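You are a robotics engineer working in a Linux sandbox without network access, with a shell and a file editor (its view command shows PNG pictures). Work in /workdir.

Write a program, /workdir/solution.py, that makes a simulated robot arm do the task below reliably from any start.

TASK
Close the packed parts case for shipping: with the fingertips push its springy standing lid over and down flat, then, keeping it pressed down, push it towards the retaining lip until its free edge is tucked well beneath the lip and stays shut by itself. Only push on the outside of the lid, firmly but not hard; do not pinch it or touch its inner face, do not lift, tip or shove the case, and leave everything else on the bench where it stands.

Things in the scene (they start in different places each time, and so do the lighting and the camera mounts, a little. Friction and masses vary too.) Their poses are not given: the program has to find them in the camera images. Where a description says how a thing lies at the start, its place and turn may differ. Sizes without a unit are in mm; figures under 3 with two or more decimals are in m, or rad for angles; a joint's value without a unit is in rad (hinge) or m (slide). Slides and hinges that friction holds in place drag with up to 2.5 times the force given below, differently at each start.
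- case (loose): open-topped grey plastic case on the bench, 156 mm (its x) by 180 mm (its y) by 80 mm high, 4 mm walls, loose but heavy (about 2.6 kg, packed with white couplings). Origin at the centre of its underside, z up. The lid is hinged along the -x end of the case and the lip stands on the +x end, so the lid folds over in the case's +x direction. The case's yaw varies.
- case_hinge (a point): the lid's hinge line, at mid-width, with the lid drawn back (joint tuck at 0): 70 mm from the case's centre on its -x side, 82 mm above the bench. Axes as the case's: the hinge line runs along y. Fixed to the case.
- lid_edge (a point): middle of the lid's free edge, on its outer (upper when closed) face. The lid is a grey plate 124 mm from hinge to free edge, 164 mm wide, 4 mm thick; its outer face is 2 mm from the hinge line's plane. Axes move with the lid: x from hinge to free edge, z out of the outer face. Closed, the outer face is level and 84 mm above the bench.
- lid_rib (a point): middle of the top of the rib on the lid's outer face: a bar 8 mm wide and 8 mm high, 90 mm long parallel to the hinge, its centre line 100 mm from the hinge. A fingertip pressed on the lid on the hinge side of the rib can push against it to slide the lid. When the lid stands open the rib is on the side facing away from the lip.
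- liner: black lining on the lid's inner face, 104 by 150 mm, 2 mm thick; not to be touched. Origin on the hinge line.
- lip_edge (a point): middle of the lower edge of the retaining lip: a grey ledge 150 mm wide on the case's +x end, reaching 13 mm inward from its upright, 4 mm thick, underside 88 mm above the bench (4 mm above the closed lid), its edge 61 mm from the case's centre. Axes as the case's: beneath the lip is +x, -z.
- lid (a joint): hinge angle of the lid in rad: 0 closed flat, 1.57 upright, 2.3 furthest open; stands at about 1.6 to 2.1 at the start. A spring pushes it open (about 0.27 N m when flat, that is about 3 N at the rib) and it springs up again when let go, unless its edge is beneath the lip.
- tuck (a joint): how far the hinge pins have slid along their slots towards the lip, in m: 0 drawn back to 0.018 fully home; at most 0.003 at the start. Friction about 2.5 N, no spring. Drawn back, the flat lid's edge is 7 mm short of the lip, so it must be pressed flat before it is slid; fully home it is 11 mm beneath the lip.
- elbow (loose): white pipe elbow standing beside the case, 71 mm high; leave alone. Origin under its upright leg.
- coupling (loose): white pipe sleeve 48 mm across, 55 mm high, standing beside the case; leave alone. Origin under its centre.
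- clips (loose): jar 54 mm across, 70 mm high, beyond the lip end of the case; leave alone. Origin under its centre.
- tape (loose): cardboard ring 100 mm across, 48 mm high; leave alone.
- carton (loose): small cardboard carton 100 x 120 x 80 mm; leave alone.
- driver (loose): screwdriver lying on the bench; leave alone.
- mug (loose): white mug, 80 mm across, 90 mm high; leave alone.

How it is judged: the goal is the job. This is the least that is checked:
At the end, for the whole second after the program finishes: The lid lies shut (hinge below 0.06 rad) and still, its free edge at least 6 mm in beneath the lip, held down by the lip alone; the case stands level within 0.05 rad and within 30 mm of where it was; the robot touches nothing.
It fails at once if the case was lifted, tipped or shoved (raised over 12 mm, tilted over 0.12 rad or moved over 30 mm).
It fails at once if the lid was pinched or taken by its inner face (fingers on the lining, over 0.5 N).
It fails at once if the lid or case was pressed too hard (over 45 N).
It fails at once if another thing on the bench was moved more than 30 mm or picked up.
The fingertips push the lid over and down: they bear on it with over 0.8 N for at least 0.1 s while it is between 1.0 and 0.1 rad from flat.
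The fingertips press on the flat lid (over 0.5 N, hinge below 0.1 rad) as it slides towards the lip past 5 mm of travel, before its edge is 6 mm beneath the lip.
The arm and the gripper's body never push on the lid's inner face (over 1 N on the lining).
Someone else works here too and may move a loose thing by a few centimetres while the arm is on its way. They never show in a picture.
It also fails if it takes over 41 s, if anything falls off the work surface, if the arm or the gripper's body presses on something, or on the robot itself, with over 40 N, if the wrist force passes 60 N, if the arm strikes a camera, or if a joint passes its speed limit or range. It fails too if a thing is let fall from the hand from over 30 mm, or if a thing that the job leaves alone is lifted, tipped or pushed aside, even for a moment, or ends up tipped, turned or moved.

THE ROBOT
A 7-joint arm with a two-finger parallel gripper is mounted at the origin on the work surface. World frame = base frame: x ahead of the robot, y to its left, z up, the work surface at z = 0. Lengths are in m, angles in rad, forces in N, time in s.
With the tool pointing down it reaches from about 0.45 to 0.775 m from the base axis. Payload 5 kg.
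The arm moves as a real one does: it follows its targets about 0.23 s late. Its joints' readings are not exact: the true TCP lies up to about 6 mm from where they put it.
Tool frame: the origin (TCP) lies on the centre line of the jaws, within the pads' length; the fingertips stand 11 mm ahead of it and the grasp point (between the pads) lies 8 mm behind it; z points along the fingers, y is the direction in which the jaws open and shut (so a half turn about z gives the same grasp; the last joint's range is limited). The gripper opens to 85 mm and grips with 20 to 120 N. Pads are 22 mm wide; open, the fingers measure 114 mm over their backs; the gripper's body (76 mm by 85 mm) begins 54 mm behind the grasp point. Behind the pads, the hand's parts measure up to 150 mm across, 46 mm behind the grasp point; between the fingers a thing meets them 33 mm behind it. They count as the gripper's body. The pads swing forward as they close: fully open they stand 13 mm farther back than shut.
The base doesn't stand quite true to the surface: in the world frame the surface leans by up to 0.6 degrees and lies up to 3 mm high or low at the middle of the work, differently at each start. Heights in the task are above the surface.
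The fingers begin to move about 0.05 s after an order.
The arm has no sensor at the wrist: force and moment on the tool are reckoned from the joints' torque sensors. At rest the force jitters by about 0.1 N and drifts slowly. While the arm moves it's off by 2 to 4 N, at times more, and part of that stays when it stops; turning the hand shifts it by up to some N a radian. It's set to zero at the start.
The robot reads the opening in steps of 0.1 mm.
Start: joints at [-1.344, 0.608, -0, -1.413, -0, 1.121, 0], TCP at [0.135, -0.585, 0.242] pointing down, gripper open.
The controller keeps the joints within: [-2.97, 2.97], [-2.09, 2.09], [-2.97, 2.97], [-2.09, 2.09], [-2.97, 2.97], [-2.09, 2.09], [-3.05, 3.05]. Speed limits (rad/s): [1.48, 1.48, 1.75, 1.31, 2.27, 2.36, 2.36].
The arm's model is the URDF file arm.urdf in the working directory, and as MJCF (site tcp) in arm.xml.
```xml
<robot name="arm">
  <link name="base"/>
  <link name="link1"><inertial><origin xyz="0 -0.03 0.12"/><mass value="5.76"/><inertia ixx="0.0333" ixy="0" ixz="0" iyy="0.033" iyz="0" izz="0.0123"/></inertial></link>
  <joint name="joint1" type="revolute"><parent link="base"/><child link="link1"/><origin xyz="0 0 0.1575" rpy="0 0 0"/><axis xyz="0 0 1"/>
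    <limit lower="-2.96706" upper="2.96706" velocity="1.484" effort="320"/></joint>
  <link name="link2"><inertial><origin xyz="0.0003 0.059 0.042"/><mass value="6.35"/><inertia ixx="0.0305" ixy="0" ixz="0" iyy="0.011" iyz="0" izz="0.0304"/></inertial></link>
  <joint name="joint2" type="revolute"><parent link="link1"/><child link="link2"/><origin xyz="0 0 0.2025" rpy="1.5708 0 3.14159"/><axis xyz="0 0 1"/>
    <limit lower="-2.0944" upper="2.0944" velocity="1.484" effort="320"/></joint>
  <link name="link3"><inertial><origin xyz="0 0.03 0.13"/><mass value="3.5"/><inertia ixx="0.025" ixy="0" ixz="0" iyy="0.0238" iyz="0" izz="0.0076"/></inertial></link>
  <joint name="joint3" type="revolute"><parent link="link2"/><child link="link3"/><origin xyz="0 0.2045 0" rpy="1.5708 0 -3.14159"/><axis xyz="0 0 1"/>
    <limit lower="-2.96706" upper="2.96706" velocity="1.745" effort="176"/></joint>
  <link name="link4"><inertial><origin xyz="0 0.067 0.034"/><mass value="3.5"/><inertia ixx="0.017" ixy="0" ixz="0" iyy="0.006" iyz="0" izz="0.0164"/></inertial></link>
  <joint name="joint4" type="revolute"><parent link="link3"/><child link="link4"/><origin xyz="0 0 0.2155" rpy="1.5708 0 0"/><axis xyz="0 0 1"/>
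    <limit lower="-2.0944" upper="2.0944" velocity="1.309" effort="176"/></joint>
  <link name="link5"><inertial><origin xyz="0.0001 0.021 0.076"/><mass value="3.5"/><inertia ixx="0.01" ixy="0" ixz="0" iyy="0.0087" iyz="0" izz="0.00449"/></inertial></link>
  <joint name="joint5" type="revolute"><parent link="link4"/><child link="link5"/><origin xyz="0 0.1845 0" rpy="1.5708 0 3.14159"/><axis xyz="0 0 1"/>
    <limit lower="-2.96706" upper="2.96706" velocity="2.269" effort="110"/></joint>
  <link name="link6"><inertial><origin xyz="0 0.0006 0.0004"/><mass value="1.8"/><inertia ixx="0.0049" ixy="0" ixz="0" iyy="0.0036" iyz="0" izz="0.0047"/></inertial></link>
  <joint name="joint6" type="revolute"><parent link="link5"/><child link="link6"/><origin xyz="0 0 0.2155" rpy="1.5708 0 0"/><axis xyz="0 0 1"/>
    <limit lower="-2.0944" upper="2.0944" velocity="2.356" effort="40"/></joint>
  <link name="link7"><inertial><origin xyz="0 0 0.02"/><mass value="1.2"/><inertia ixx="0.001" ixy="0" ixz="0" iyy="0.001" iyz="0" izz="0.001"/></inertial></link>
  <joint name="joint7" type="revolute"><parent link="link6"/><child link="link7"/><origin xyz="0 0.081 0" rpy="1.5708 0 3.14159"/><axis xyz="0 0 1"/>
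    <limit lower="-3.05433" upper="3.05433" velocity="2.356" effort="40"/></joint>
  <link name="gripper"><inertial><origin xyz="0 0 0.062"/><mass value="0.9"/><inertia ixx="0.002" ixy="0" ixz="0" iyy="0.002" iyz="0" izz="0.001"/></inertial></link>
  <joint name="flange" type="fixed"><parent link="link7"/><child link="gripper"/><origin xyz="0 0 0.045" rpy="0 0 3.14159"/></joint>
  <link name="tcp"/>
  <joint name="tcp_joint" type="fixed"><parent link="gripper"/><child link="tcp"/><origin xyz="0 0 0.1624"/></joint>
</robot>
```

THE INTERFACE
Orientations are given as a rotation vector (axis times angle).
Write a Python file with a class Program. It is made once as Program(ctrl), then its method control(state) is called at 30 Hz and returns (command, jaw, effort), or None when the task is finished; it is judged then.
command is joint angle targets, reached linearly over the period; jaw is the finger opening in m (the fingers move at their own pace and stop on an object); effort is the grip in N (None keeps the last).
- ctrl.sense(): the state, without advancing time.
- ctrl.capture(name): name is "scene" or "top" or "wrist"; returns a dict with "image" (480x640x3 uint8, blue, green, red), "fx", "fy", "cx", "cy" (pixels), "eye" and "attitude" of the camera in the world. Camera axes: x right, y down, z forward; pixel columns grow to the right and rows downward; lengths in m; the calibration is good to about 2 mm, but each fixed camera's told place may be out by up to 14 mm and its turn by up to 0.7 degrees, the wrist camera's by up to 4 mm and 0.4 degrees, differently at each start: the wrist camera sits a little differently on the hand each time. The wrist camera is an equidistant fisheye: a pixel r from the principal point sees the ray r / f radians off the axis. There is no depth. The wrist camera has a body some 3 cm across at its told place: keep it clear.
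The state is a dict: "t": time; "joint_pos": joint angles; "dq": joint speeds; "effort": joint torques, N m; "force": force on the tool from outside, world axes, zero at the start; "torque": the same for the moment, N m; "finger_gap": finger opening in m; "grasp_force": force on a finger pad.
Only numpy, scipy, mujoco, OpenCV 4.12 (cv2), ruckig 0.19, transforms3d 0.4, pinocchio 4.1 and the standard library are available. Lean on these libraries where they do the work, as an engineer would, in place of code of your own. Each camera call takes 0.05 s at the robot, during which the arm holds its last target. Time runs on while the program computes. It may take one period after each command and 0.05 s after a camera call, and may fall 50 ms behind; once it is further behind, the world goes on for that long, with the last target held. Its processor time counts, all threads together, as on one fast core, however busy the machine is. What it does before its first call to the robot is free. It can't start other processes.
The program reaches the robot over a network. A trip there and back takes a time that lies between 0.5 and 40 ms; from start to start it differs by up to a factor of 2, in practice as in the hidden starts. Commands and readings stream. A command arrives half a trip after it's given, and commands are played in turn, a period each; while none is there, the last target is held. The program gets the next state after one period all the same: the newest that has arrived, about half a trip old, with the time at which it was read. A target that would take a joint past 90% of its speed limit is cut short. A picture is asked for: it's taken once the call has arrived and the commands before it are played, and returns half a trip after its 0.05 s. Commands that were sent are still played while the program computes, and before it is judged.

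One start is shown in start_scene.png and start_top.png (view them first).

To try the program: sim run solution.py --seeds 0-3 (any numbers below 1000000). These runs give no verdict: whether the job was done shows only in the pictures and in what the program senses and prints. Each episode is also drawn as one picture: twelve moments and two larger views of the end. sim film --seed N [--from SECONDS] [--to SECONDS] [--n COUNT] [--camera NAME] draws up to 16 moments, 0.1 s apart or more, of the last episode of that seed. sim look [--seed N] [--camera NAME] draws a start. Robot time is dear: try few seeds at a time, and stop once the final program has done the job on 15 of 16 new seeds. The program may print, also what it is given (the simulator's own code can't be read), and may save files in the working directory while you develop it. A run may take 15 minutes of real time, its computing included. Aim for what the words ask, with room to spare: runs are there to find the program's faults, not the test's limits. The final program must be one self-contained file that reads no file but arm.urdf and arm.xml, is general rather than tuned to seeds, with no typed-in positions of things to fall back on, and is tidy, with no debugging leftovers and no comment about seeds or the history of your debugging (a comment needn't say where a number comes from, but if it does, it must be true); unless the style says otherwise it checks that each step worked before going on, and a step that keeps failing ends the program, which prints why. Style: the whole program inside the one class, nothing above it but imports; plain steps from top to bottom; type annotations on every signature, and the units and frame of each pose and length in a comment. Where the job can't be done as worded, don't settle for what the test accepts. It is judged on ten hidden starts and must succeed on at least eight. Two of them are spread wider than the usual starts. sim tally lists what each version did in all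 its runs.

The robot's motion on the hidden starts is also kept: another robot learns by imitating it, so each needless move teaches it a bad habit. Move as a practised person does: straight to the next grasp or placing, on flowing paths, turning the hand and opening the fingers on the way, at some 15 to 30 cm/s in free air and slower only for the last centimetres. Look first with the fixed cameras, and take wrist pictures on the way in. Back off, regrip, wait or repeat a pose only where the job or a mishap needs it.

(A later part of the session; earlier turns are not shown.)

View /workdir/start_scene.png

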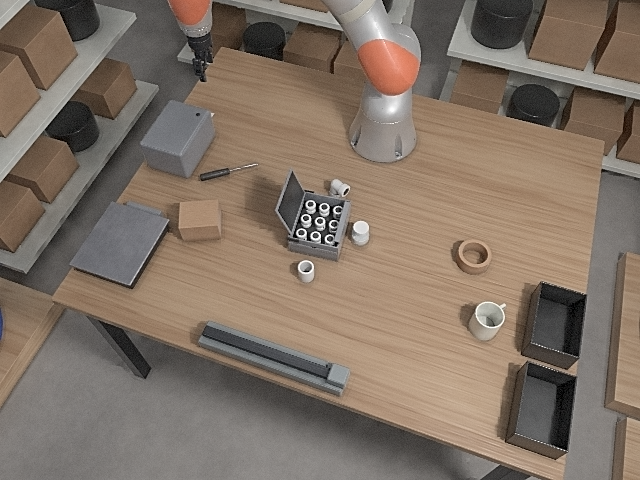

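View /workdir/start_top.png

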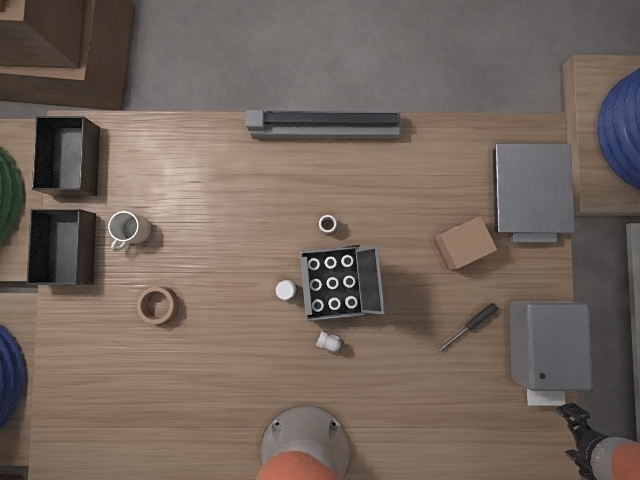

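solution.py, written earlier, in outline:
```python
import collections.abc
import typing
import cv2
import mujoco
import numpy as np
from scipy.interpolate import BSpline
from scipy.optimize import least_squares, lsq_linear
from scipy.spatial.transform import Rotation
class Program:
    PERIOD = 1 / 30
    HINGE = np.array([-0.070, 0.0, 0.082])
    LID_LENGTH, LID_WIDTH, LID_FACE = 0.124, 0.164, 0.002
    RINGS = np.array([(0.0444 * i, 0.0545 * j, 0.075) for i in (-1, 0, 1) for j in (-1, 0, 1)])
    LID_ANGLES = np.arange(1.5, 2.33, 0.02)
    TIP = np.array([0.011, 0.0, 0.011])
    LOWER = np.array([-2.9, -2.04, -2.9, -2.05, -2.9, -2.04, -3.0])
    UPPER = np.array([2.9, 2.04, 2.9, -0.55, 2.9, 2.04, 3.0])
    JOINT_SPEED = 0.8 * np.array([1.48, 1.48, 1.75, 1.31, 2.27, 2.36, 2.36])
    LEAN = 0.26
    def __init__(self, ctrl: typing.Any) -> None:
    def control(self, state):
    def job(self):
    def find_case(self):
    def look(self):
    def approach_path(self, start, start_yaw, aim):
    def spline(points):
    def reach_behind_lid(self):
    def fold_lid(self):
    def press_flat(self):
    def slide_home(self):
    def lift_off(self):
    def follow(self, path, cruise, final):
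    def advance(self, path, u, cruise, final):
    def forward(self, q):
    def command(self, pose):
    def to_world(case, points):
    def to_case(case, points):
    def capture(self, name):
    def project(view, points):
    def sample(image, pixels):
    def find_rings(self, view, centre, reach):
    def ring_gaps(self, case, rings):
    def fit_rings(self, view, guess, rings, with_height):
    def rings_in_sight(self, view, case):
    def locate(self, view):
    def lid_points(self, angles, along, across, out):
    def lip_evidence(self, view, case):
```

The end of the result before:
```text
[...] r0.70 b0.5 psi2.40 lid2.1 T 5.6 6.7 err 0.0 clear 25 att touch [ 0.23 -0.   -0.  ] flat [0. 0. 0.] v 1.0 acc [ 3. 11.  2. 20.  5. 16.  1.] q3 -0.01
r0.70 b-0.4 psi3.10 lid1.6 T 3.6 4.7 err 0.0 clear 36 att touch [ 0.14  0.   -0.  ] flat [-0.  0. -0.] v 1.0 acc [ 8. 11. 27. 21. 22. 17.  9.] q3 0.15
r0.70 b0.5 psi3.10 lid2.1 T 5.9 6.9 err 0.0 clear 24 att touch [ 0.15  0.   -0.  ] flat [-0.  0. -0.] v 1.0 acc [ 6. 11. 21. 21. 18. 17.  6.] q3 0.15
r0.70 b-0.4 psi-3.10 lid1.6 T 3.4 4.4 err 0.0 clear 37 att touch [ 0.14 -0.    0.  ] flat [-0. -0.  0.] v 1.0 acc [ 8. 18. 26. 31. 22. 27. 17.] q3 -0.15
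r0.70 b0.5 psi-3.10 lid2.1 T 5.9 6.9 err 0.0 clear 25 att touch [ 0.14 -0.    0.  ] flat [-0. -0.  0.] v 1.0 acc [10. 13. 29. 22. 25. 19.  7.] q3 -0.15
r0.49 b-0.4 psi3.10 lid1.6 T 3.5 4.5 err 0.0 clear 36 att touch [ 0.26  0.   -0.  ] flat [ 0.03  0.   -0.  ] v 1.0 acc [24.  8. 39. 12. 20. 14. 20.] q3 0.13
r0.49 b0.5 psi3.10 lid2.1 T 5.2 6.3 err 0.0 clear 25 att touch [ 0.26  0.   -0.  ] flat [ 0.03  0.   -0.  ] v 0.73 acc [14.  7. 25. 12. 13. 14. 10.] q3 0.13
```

```bash
cd /workdir; mkdir -p logs; cat > dev/tail.py <<'E'


Base = Program
import pickle, time, os
class Spy:
    def __init__(s, c, log): s.c, s.log = c, log
    def capture(s, n):
        v = s.c.capture(n); s.log["views"].append((n, len(s.log["rows"]), v)); return v
    def sense(s): return s.c.sense()
class Program(Base):
    def __init__(self, ctrl):
        self.log = {"views": [], "rows": []}
        Base.__init__(self, Spy(ctrl, self.log))
    def control(self, state):
        t = time.process_time()
        c = Base.control(self, state)
        g = self.steps.gi_yieldfrom
        self.log["rows"].append(dict(state, cmd=None if c is None else c[0].copy(), pose=np.array(getattr(self, "pose", np.zeros(5))), case=np.array(getattr(self,"case",np.zeros(4))), lid=getattr(self,"lid",0), step=getattr(g, "__name__", ""), cpu=time.process_time() - t))
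        if c is None:
            name = "/workdir/logs/%d.pkl" % (time.time() * 1000 % 1e9)
            pickle.dump(self.log, open(name, "wb")); print("log", name)
        return c
E
cat > dev/run.sh <<'E'
#!/bin/bash
cd /workdir; cat solution.py dev/tail.py $2 > dev/logged.py; sim run dev/logged.py --seeds $1
E
chmod +x dev/run.sh; dev/run.sh 0-1
```

```text
seed 0: ran (11.77 s)
  peaks (forces smoothed over 0.04 s; joint_speed as a share of its limit): {'wrist_N': 23.24, 'joint_speed': 0.57}
  printed:
    fixed [0.62235642 0.04270264 0.         2.00455456] [0.60787587 0.049281   0.         2.01323333] 1.9200000000000004
    wrist none
    wrist 2.98 [ 6.2060e-01  3.7100e-02 -1.4000e-03  2.0228e+00] 1.9 1.86 0.62
    wrist 3.20 [ 6.2150e-01  3.7700e-02 -1.0000e-03  2.0215e+00] 1.9 1.9 0.97
    wrist 3.39 [ 6.220e-01  3.820e-02 -1.000e-03  2.021e+00] 1.9 1.9 0.99
    wrist 3.68 [ 6.2200e-01  3.8800e-02 -1.3000e-03  2.0213e+00] 1.9 1.9 0.98
    wrist 4.08 [ 6.2220e-01  3.9300e-02 -1.5000e-03  2.0219e+00] 1.9 1.9 0.99
    log /workdir/logs/215409804.pkl
seed 1: stopped at 5.12 s: the arm or the gripper's body pressed on something with over 40 N (gripper body on lid_c1) (5.12 s)
  peaks (forces smoothed over 0.04 s; joint_speed as a share of its limit): {'wrist_N': 44.88, 'joint_speed': 0.39}
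  printed:
    fixed [0.64019895 0.0310737  0.         0.78893192] [0.6712893  0.02171369 0.         0.79342807] 2.0400000000000005
    wrist 2.32 [ 0.65    0.014  -0.0069  0.8005] 2.0 2.0 0.55
    wrist 2.67 [ 0.6505  0.0135 -0.0048  0.7976] 2.02 2.02 0.71
    wrist 2.87 [ 0.6508  0.0139 -0.0044  0.7975] 2.02 2.04 0.97
    wrist 3.09 [ 0.6511  0.0145 -0.0047  0.7978] 2.02 2.04 0.99
    wrist 3.38 [ 0.6512  0.0151 -0.0052  0.7978] 2.04 2.04 0.98
    wrist 3.81 [ 0.6516  0.0157 -0.0054  0.7987] 2.04 2.04 0.93
seed 0 drawn, picture: /workdir/pics/film_14_0.png
seed 1 drawn, picture: /workdir/pics/film_14_1.png
2 run
```

View /workdir/pics/film_14_0.png

View /workdir/pics/film_14_1.png

```bash
cd /workdir; cat > dev/show.py <<'E'
import sys,pickle,glob,cv2,numpy as np; sys.path[:0]=["."]
from solution import Program
np.set_printoptions(precision=1,suppress=True,linewidth=170,floatmode="fixed")
f=sys.argv[1] if sys.argv[1]!="-" else sorted(glob.glob("logs/*.pkl"))[-1]
L=pickle.load(open(f,"rb")); P=Program(None); case=L["rows"][-1]["case"]
t0=float(sys.argv[2]); every=int(sys.argv[3]); t1=float(sys.argv[4]) if len(sys.argv)>4 else 99
caps={k for _,k,_ in L["views"]}
for i,r in enumerate(L["rows"]):
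    if not t0<=r["t"]<=t1 or (i%every and i not in caps): continue
    tip=P.to_case(case,P.forward(r["joint_pos"])[0])*1e3; c=P.to_case(case,r["pose"][:3])*1e3
    F=P.to_case(case,r["force"]+case[:3])
    print("%.2f %-10s"%(r["t"],r["step"][:10]),"cmd",c[[0,2]],"tip",tip,"r %.1f"%np.hypot(tip[0]+70,tip[2]-82),"F",F,"gap %.1f"%(1e3*r["finger_gap"]),"cpu %d"%(1e3*r["cpu"]),"*" if i in caps else "")
W=[v["image"] for n,k,v in L["views"] if n=="wrist"]
while len(W)%3: W.append(W[0]*0)
cv2.imwrite("pics/w.png",np.vstack([np.hstack(W[i:i+3]) for i in range(0,len(W),3)]))
E
python3 dev/show.py - 2.3 2
```

View /workdir/pics/w.png

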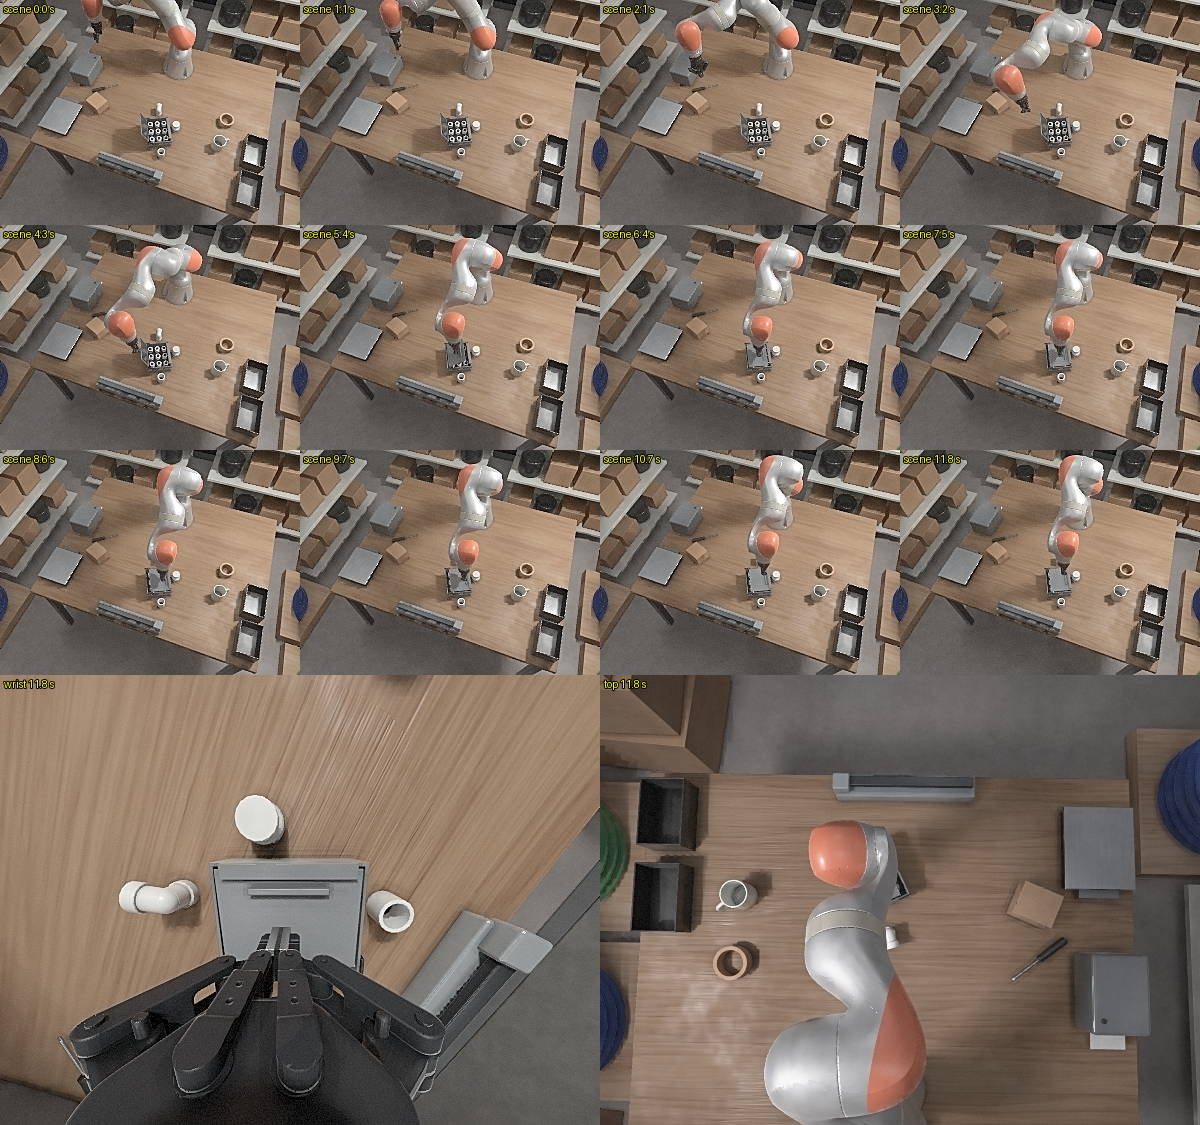

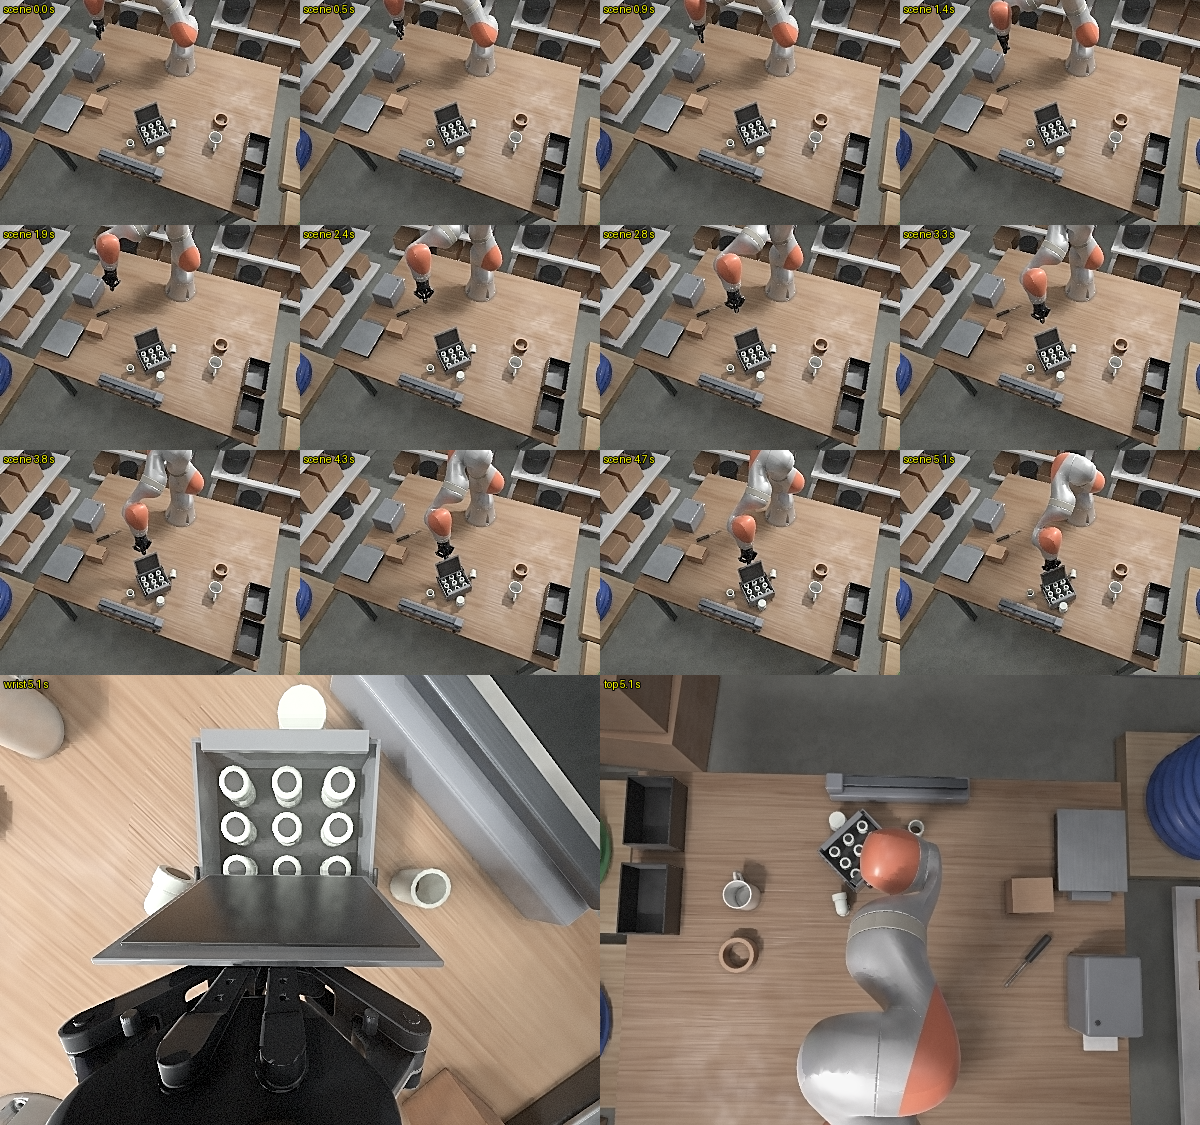

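```text
2.32 reach_behi cmd [-255.0  318.6] tip [-295.9  226.4  314.7] r 324.3 F [-5.8  8.8 -1.6] gap 0.0 cpu 0 
2.38 reach_behi cmd [-244.0  318.9] tip [-286.5  208.7  315.9] r 318.7 F [-5.4  9.3 -3.2] gap 0.0 cpu 0 
2.45 reach_behi cmd [-232.6  318.9] tip [-276.7  191.3  316.9] r 312.9 F [-6.0  8.4 -1.5] gap 0.0 cpu 0 
2.52 reach_behi cmd [-220.9  318.4] tip [-266.5  174.2  317.7] r 306.8 F [-7.8  8.1 -2.0] gap 0.0 cpu 0 
2.55 reach_behi cmd [-214.9  318.0] tip [-261.2  165.7  318.0] r 303.7 F [-7.6  7.7 -1.6] gap 0.0 cpu 8 *
2.64 reach_behi cmd [-208.9  317.5] tip [-246.4  142.8  318.4] r 295.0 F [-7.5  4.7 -1.5] gap 0.0 cpu 0 
2.71 reach_behi cmd [-196.6  315.8] tip [-236.8  129.0  318.4] r 289.3 F [-7.5  7.4 -3.1] gap 0.0 cpu 0 
2.77 reach_behi cmd [-184.1  313.2] tip [-228.0  116.6  318.3] r 284.2 F [-7.2  8.4 -2.1] gap 0.0 cpu 1 
2.84 reach_behi cmd [-171.5  309.2] tip [-218.3  103.4  317.7] r 278.5 F [-8.7  8.6 -1.9] gap 0.0 cpu 1 
2.91 reach_behi cmd [-159.2  302.7] tip [-207.7   89.3  316.5] r 271.9 F [-9.2  6.6 -1.6] gap 0.0 cpu 0 
2.98 reach_behi cmd [-148.5  292.1] tip [-196.3   74.8  314.4] r 264.5 F [-7.3  5.8 -1.6] gap 0.0 cpu 17 *
3.10 reach_behi cmd [-141.7  276.7] tip [-174.8   48.5  307.3] r 248.5 F [-7.1  3.7 -2.6] gap 0.0 cpu 0 
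3.17 reach_behi cmd [-139.4  259.5] tip [-165.8   37.8  302.6] r 240.5 F [-8.9  5.6 -1.4] gap 0.0 cpu 0 
3.20 reach_behi cmd [-139.3  251.2] tip [-161.7   32.7  299.4] r 236.0 F [-8.2  6.6 -0.2] gap 0.0 cpu 17 *
3.29 reach_behi cmd [-139.6  243.2] tip [-151.9   20.3  286.4] r 220.2 F [-7.0  5.1 -1.2] gap 0.0 cpu 0 
3.36 reach_behi cmd [-140.3  228.5] tip [-146.9   14.1  276.3] r 209.0 F [-7.5  6.8 -1.3] gap 0.0 cpu 0 
3.39 reach_behi cmd [-140.6  221.7] tip [-145.2   11.7  271.3] r 203.7 F [-7.3  6.1 -0.5] gap 0.0 cpu 19 *
3.48 reach_behi cmd [-140.7  215.3] tip [-142.5    7.2  255.8] r 188.3 F [-6.0  6.2 -1.1] gap 0.0 cpu 0 
3.55 reach_behi cmd [-140.3  203.7] tip [-141.5    5.4  245.3] r 178.3 F [-5.7  6.3 -1.9] gap 0.0 cpu 0 
3.62 reach_behi cmd [-138.7  193.7] tip [-141.2    4.1  235.6] r 169.3 F [-8.3  6.6 -2.6] gap 0.0 cpu 0 
3.68 reach_behi cmd [-135.6  185.8] tip [-140.9    3.3  225.2] r 159.8 F [-7.5  5.8 -2.0] gap 0.0 cpu 27 *
3.81 reach_behi cmd [-131.1  180.4] tip [-139.5    2.3  206.6] r 142.6 F [-8.8  6.1 -3.2] gap 0.0 cpu 0 
3.88 reach_behi cmd [-125.4  176.9] tip [-138.4    2.0  199.1] r 135.6 F [-8.9  6.5 -1.9] gap 0.0 cpu 1 
3.94 reach_behi cmd [-119.1  174.9] tip [-136.4    1.8  192.6] r 129.0 F [-8.1  6.6 -1.9] gap 0.0 cpu 0 
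4.01 reach_behi cmd [-112.6  173.7] tip [-133.2    1.5  187.0] r 122.6 F [-7.7  6.1 -1.7] gap 0.0 cpu 0 
4.08 reach_behi cmd [-106.0  173.0] tip [-128.9    1.3  182.5] r 116.5 F [-7.2  5.8 -2.0] gap 0.0 cpu 28 *
4.20 reach_behi cmd [-99.3 172.6] tip [-119.3    0.9  177.1] r 107.1 F [-6.7  5.1 -2.0] gap 0.0 cpu 0 
4.27 reach_behi cmd [-92.6 172.3] tip [-114.8    0.8  175.5] r 103.7 F [-9.2  4.6 -2.4] gap 0.0 cpu 0 
4.33 reach_behi cmd [-85.9 172.2] tip [-109.9    0.7  174.4] r 100.6 F [-8.5  5.6 -3.4] gap 0.0 cpu 0 
4.40 reach_behi cmd [-79.2 172.1] tip [-104.5    0.6  173.6] r 97.9 F [-9.8  6.5 -3.5] gap 0.0 cpu 0 
4.47 reach_behi cmd [-72.5 172.1] tip [-98.5   0.4 173.1] r 95.4 F [-10.2   5.4  -2.1] gap 0.0 cpu 0 
4.53 fold_lid   cmd [-66.2 171.7] tip [-92.3   0.3 172.7] r 93.4 F [-10.4   6.0  -1.0] gap 0.0 cpu 0 
4.60 fold_lid   cmd [-57.6 170.5] tip [-85.9   0.2 172.5] r 91.9 F [-9.8  6.0 -1.2] gap 0.0 cpu 0 
4.67 fold_lid   cmd [-49.2 168.5] tip [-79.5   0.1 172.2] r 90.7 F [-9.8  6.8 -2.2] gap 0.0 cpu 0 
4.73 fold_lid   cmd [-40.9 165.8] tip [-72.6  -0.0 171.7] r 89.7 F [-10.0   6.2  -1.1] gap 0.0 cpu 0 
4.80 fold_lid   cmd [-33.0 162.2] tip [-65.1  -0.1 170.8] r 88.9 F [-9.7  6.5 -1.7] gap 0.0 cpu 0 
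4.87 fold_lid   cmd [-25.5 157.9] tip [-57.2  -0.2 169.3] r 88.3 F [-10.5   6.7  -1.4] gap 0.0 cpu 0 
4.93 fold_lid   cmd [-18.5 152.9] tip [-49.3  -0.3 167.2] r 87.7 F [-9.0  5.4 -1.8] gap 0.0 cpu 0 
5.00 fold_lid   cmd [-12.0 147.2] tip [-41.4  -0.4 164.4] r 87.2 F [-9.4  6.8 -0.6] gap 0.0 cpu 0 
5.07 fold_lid   cmd [ -6.0 140.9] tip [-33.8  -0.4 160.8] r 86.7 F [-10.2   5.5   1.2] gap 0.0 cpu 0 
5.13 fold_lid   cmd [ -0.8 134.0] tip [-26.5  -0.4 156.5] r 86.3 F [-9.7  6.0  1.5] gap 0.0 cpu 0 
5.20 fold_lid   cmd [  3.8 126.6] tip [-19.6  -0.4 151.5] r 85.9 F [-9.5  7.0  2.7] gap 0.0 cpu 0 
5.27 fold_lid   cmd [  7.6 118.8] tip [-13.2  -0.4 145.9] r 85.5 F [-9.6  5.8  3.2] gap 0.0 cpu 0 
5.33 fold_lid   cmd [ 10.5 110.7] tip [ -7.4  -0.4 139.7] r 85.1 F [-7.5  5.1  1.3] gap 0.0 cpu 0 
5.40 fold_lid   cmd [ 12.6 102.8] tip [ -2.3  -0.4 132.9] r 84.7 F [-7.8  4.5  2.8] gap 0.0 cpu 0 
5.47 fold_lid   cmd [13.6 97.1] tip [  2.2  -0.4 125.7] r 84.4 F [-7.3  4.8  3.8] gap 0.0 cpu 0 
5.53 fold_lid   cmd [14.2 93.9] tip [  5.9  -0.4 118.1] r 84.0 F [-8.1  3.9  2.5] gap 0.0 cpu 0 
5.60 press_flat cmd [14.2 93.2] tip [  8.7  -0.4 111.0] r 83.9 F [-8.0  3.5  2.2] gap 0.0 cpu 0 
5.67 press_flat cmd [14.2 92.5] tip [ 10.7  -0.3 104.9] r 83.9 F [-11.0   3.0   1.6] gap 0.0 cpu 0 
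5.73 press_flat cmd [14.2 91.9] tip [ 12.0  -0.2 100.4] r 84.0 F [-12.3   3.9   2.2] gap 0.0 cpu 0 
5.80 press_flat cmd [14.2 91.2] tip [12.8 -0.2 97.4] r 84.2 F [-11.1   4.3   1.8] gap 0.0 cpu 0 
5.87 press_flat cmd [14.2 90.5] tip [13.2 -0.2 95.3] r 84.3 F [-11.0   3.7   2.4] gap 0.0 cpu 0 
5.93 press_flat cmd [14.2 89.9] tip [13.5 -0.2 93.8] r 84.3 F [-11.8   3.8   2.3] gap 0.0 cpu 0 
6.00 press_flat cmd [14.2 89.2] tip [13.7 -0.2 92.7] r 84.3 F [-11.6   3.6   2.6] gap 0.0 cpu 0 
6.07 press_flat cmd [14.2 88.5] tip [13.7 -0.3 91.8] r 84.3 F [-11.3   3.6   2.9] gap 0.0 cpu 0 
6.13 press_flat cmd [14.2 88.2] tip [13.7 -0.3 91.0] r 84.2 F [-11.0   4.4   7.1] gap 0.0 cpu 0 
6.20 press_flat cmd [14.2 88.3] tip [13.7 -0.4 90.4] r 84.1 F [-10.8   5.0  13.4] gap 0.0 cpu 0 
6.27 press_flat cmd [14.2 88.7] tip [13.7 -0.4 90.0] r 84.1 F [-10.6   6.2  17.9] gap 0.0 cpu 0 
6.33 press_flat cmd [14.2 89.2] tip [13.7 -0.5 89.7] r 84.1 F [-10.1   6.5  21.2] gap 0.0 cpu 0 
6.40 press_flat cmd [14.2 89.7] tip [13.7 -0.5 89.6] r 84.0 F [-10.2   6.9  22.2] gap 0.0 cpu 0 
6.47 press_flat cmd [14.2 90.2] tip [13.7 -0.5 89.7] r 84.0 F [-10.6   7.0  21.1] gap 0.0 cpu 0 
6.53 press_flat cmd [14.2 90.7] tip [13.7 -0.5 89.9] r 84.0 F [-11.1   6.9  19.0] gap 0.0 cpu 0 
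6.60 press_flat cmd [14.2 91.0] tip [13.7 -0.4 90.1] r 84.0 F [-11.4   6.5  16.0] gap 0.0 cpu 0 
6.63 slide_home cmd [14.7 91.1] tip [13.7 -0.4 90.3] r 84.1 F [-11.2   6.2  14.3] gap 0.0 cpu 3 *
6.72 slide_home cmd [15.2 91.2] tip [13.7 -0.3 90.7] r 84.2 F [-11.0   5.2   9.7] gap 0.0 cpu 0 
6.79 slide_home cmd [16.2 91.2] tip [13.8 -0.3 90.9] r 84.3 F [-10.9   5.1   7.2] gap 0.0 cpu 0 
6.86 slide_home cmd [17.2 91.0] tip [14.0 -0.3 91.1] r 84.5 F [-10.8   4.6   5.1] gap 0.0 cpu 0 
6.92 slide_home cmd [18.2 90.9] tip [14.5 -0.3 91.2] r 85.0 F [-10.7   4.1   4.1] gap 0.0 cpu 0 
6.99 slide_home cmd [19.2 90.7] tip [15.2 -0.3 91.3] r 85.7 F [-10.8   4.2   3.6] gap 0.0 cpu 0 
7.06 slide_home cmd [20.2 90.5] tip [16.0 -0.3 91.3] r 86.5 F [-11.0   4.4   3.6] gap 0.0 cpu 0 
7.12 slide_home cmd [21.2 90.4] tip [16.9 -0.3 91.2] r 87.4 F [-10.7   4.5   5.0] gap 0.0 cpu 0 
7.19 slide_home cmd [22.2 90.3] tip [17.8 -0.3 91.1] r 88.3 F [-10.8   4.2   5.8] gap 0.0 cpu 0 
7.26 slide_home cmd [23.2 90.2] tip [18.8 -0.3 91.0] r 89.3 F [-10.9   4.2   6.6] gap 0.0 cpu 0 
7.33 slide_home cmd [24.2 90.2] tip [19.8 -0.3 90.9] r 90.2 F [-11.6   4.5   7.5] gap 0.0 cpu 0 
7.39 slide_home cmd [25.2 90.2] tip [20.7 -0.4 90.8] r 91.2 F [-11.7   4.6   8.6] gap 0.0 cpu 0 
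7.46 slide_home cmd [26.2 90.2] tip [21.7 -0.4 90.8] r 92.1 F [-12.3   4.7   9.0] gap 0.0 cpu 0 
7.53 slide_home cmd [27.2 90.2] tip [22.7 -0.4 90.7] r 93.1 F [-12.2   4.0   9.8] gap 0.0 cpu 1 
7.59 slide_home cmd [28.2 90.3] tip [23.7 -0.4 90.7] r 94.1 F [-11.9   3.8   9.8] gap 0.0 cpu 0 
7.66 slide_home cmd [29.2 90.4] tip [24.7 -0.4 90.7] r 95.1 F [-12.0   3.4   9.8] gap 0.0 cpu 0 
7.72 slide_home cmd [30.2 90.4] tip [25.7 -0.4 90.7] r 96.1 F [-11.8   3.4   9.2] gap 0.0 cpu 0 
7.79 slide_home cmd [31.2 90.4] tip [26.7 -0.4 90.8] r 97.1 F [-11.5   2.8   8.8] gap 0.0 cpu 0 
7.86 slide_home cmd [32.2 90.5] tip [27.7 -0.4 90.8] r 98.1 F [-12.1   2.8   8.9] gap 0.0 cpu 0 
7.92 slide_home cmd [33.2 90.5] tip [28.7 -0.4 90.8] r 99.1 F [-12.1   2.6   8.2] gap 0.0 cpu 1 
7.99 slide_home cmd [34.2 90.5] tip [29.5 -0.4 90.9] r 99.9 F [-18.2   3.1   7.8] gap 0.0 cpu 0 
8.06 slide_home cmd [35.2 90.4] tip [30.3 -0.4 90.9] r 100.7 F [-17.2   2.8   7.5] gap -0.0 cpu 0 
8.12 slide_home cmd [36.2 90.4] tip [31.3 -0.4 90.9] r 101.7 F [-16.7   3.0   7.5] gap -0.0 cpu 1 
8.19 slide_home cmd [37.2 90.4] tip [32.3 -0.4 90.9] r 102.7 F [-17.0   3.3   7.5] gap -0.0 cpu 0 
8.26 slide_home cmd [38.2 90.4] tip [33.3 -0.4 90.9] r 103.7 F [-17.0   4.0   7.9] gap -0.0 cpu 1 
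8.32 slide_home cmd [39.2 90.4] tip [34.3 -0.3 90.9] r 104.7 F [-17.5   4.6   8.6] gap -0.0 cpu 0 
8.39 slide_home cmd [40.2 90.4] tip [35.3 -0.3 90.8] r 105.7 F [-17.2   4.9   8.6] gap -0.0 cpu 0 
8.46 slide_home cmd [41.2 90.4] tip [36.3 -0.4 90.8] r 106.6 F [-17.3   4.8   8.7] gap -0.0 cpu 0 
8.53 slide_home cmd [42.2 90.4] tip [37.3 -0.3 90.8] r 107.7 F [-17.3   4.8   8.6] gap -0.0 cpu 0 
8.59 slide_home cmd [43.2 90.4] tip [38.3 -0.3 90.8] r 108.7 F [-17.0   4.7   8.2] gap -0.0 cpu 0 
8.66 slide_home cmd [44.2 90.4] tip [39.3 -0.3 90.8] r 109.7 F [-16.9   5.2   8.2] gap -0.0 cpu 0 
8.72 slide_home cmd [45.2 90.4] tip [40.3 -0.3 90.8] r 110.7 F [-16.9   5.0   8.0] gap -0.0 cpu 0 
8.79 slide_home cmd [46.2 90.4] tip [41.4 -0.3 90.8] r 111.7 F [-16.8   4.8   7.7] gap -0.0 cpu 0 
8.86 slide_home cmd [47.2 90.4] tip [42.4 -0.3 90.8] r 112.7 F [-16.5   4.8   7.9] gap -0.0 cpu 1 
8.93 slide_home cmd [48.2 90.3] tip [43.4 -0.3 90.8] r 113.7 F [-16.4   4.8   7.8] gap -0.0 cpu 0 
8.99 slide_home cmd [49.2 90.3] tip [44.4 -0.3 90.8] r 114.7 F [-16.6   5.4   8.0] gap -0.0 cpu 0 
9.06 slide_home cmd [49.2 90.3] tip [45.4 -0.3 90.8] r 115.7 F [-16.8   6.3   7.6] gap -0.0 cpu 0 
9.12 slide_home cmd [49.2 90.3] tip [46.4 -0.3 90.8] r 116.7 F [-16.6   6.3   7.9] gap -0.0 cpu 0 
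9.19 slide_home cmd [49.2 90.3] tip [47.1 -0.3 90.7] r 117.5 F [-17.0   6.3   8.1] gap -0.0 cpu 0 
9.26 slide_home cmd [49.2 90.3] tip [47.6 -0.3 90.7] r 118.0 F [-16.8   6.3   8.3] gap -0.0 cpu 0 
9.32 slide_home cmd [49.2 90.3] tip [48.0 -0.3 90.7] r 118.3 F [-16.4   6.0   8.4] gap -0.0 cpu 0 
9.36 lift_off   cmd [49.0 90.8] tip [48.1 -0.3 90.7] r 118.4 F [-16.8   5.9   8.2] gap -0.0 cpu 4 *
9.45 lift_off   cmd [48.6 91.9] tip [48.2 -0.3 90.7] r 118.6 F [-17.0   5.9   8.0] gap -0.0 cpu 1 
9.52 lift_off   cmd [47.5 95.6] tip [48.3 -0.3 90.8] r 118.6 F [-17.6   6.0   7.6] gap -0.0 cpu 0 
9.58 lift_off   cmd [ 46.2 101.6] tip [48.2 -0.2 91.1] r 118.5 F [-15.9   6.0   5.1] gap -0.0 cpu 0 
9.65 lift_off   cmd [ 44.8 109.8] tip [48.0 -0.1 92.2] r 118.5 F [-13.9   6.0   0.4] gap -0.0 cpu 0 
9.72 lift_off   cmd [ 43.5 120.3] tip [47.7 -0.1 94.7] r 118.3 F [-11.0   6.0  -0.4] gap -0.0 cpu 0 
9.78 lift_off   cmd [ 42.4 133.0] tip [47.0  0.0 99.0] r 118.2 F [-9.6  7.0 -1.9] gap 0.0 cpu 0 
9.85 lift_off   cmd [ 41.7 145.3] tip [ 45.9   0.0 105.3] r 118.2 F [-9.2  5.4 -1.1] gap 0.0 cpu 0 
9.92 lift_off   cmd [ 41.4 155.2] tip [ 44.8  -0.0 113.6] r 119.0 F [-9.4  6.1  0.5] gap 0.0 cpu 0 
9.98 lift_off   cmd [ 41.2 162.8] tip [ 43.7  -0.2 123.6] r 121.0 F [-10.2   6.9  -0.7] gap 0.0 cpu 1 
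10.05 lift_off   cmd [ 41.2 168.0] tip [ 42.8  -0.3 134.0] r 124.2 F [-7.2  6.5 -0.8] gap 0.0 cpu 0 
10.12 lift_off   cmd [ 41.2 170.3] tip [ 42.1  -0.3 143.8] r 128.0 F [-7.5  4.6 -0.2] gap 0.0 cpu 0 
10.18 lift_off   cmd [ 41.2 170.3] tip [ 41.7  -0.3 152.3] r 132.0 F [-8.6  4.7 -0.2] gap 0.0 cpu 0 
10.25 lift_off   cmd [ 41.2 170.3] tip [ 41.4  -0.3 159.0] r 135.4 F [-9.0  5.4 -0.5] gap 0.0 cpu 0 
10.32 lift_off   cmd [ 41.2 170.3] tip [ 41.3  -0.3 163.6] r 138.0 F [-9.6  5.6 -0.2] gap 0.0 cpu 0 
10.38 lift_off   cmd [ 41.2 170.3] tip [ 41.2  -0.2 166.4] r 139.6 F [-8.9  5.9 -0.4] gap 0.0 cpu 0 
10.42            cmd [ 41.2 170.3] tip [ 41.2  -0.1 167.3] r 140.2 F [-8.8  5.6 -0.6] gap 0.0 cpu 4 *
```

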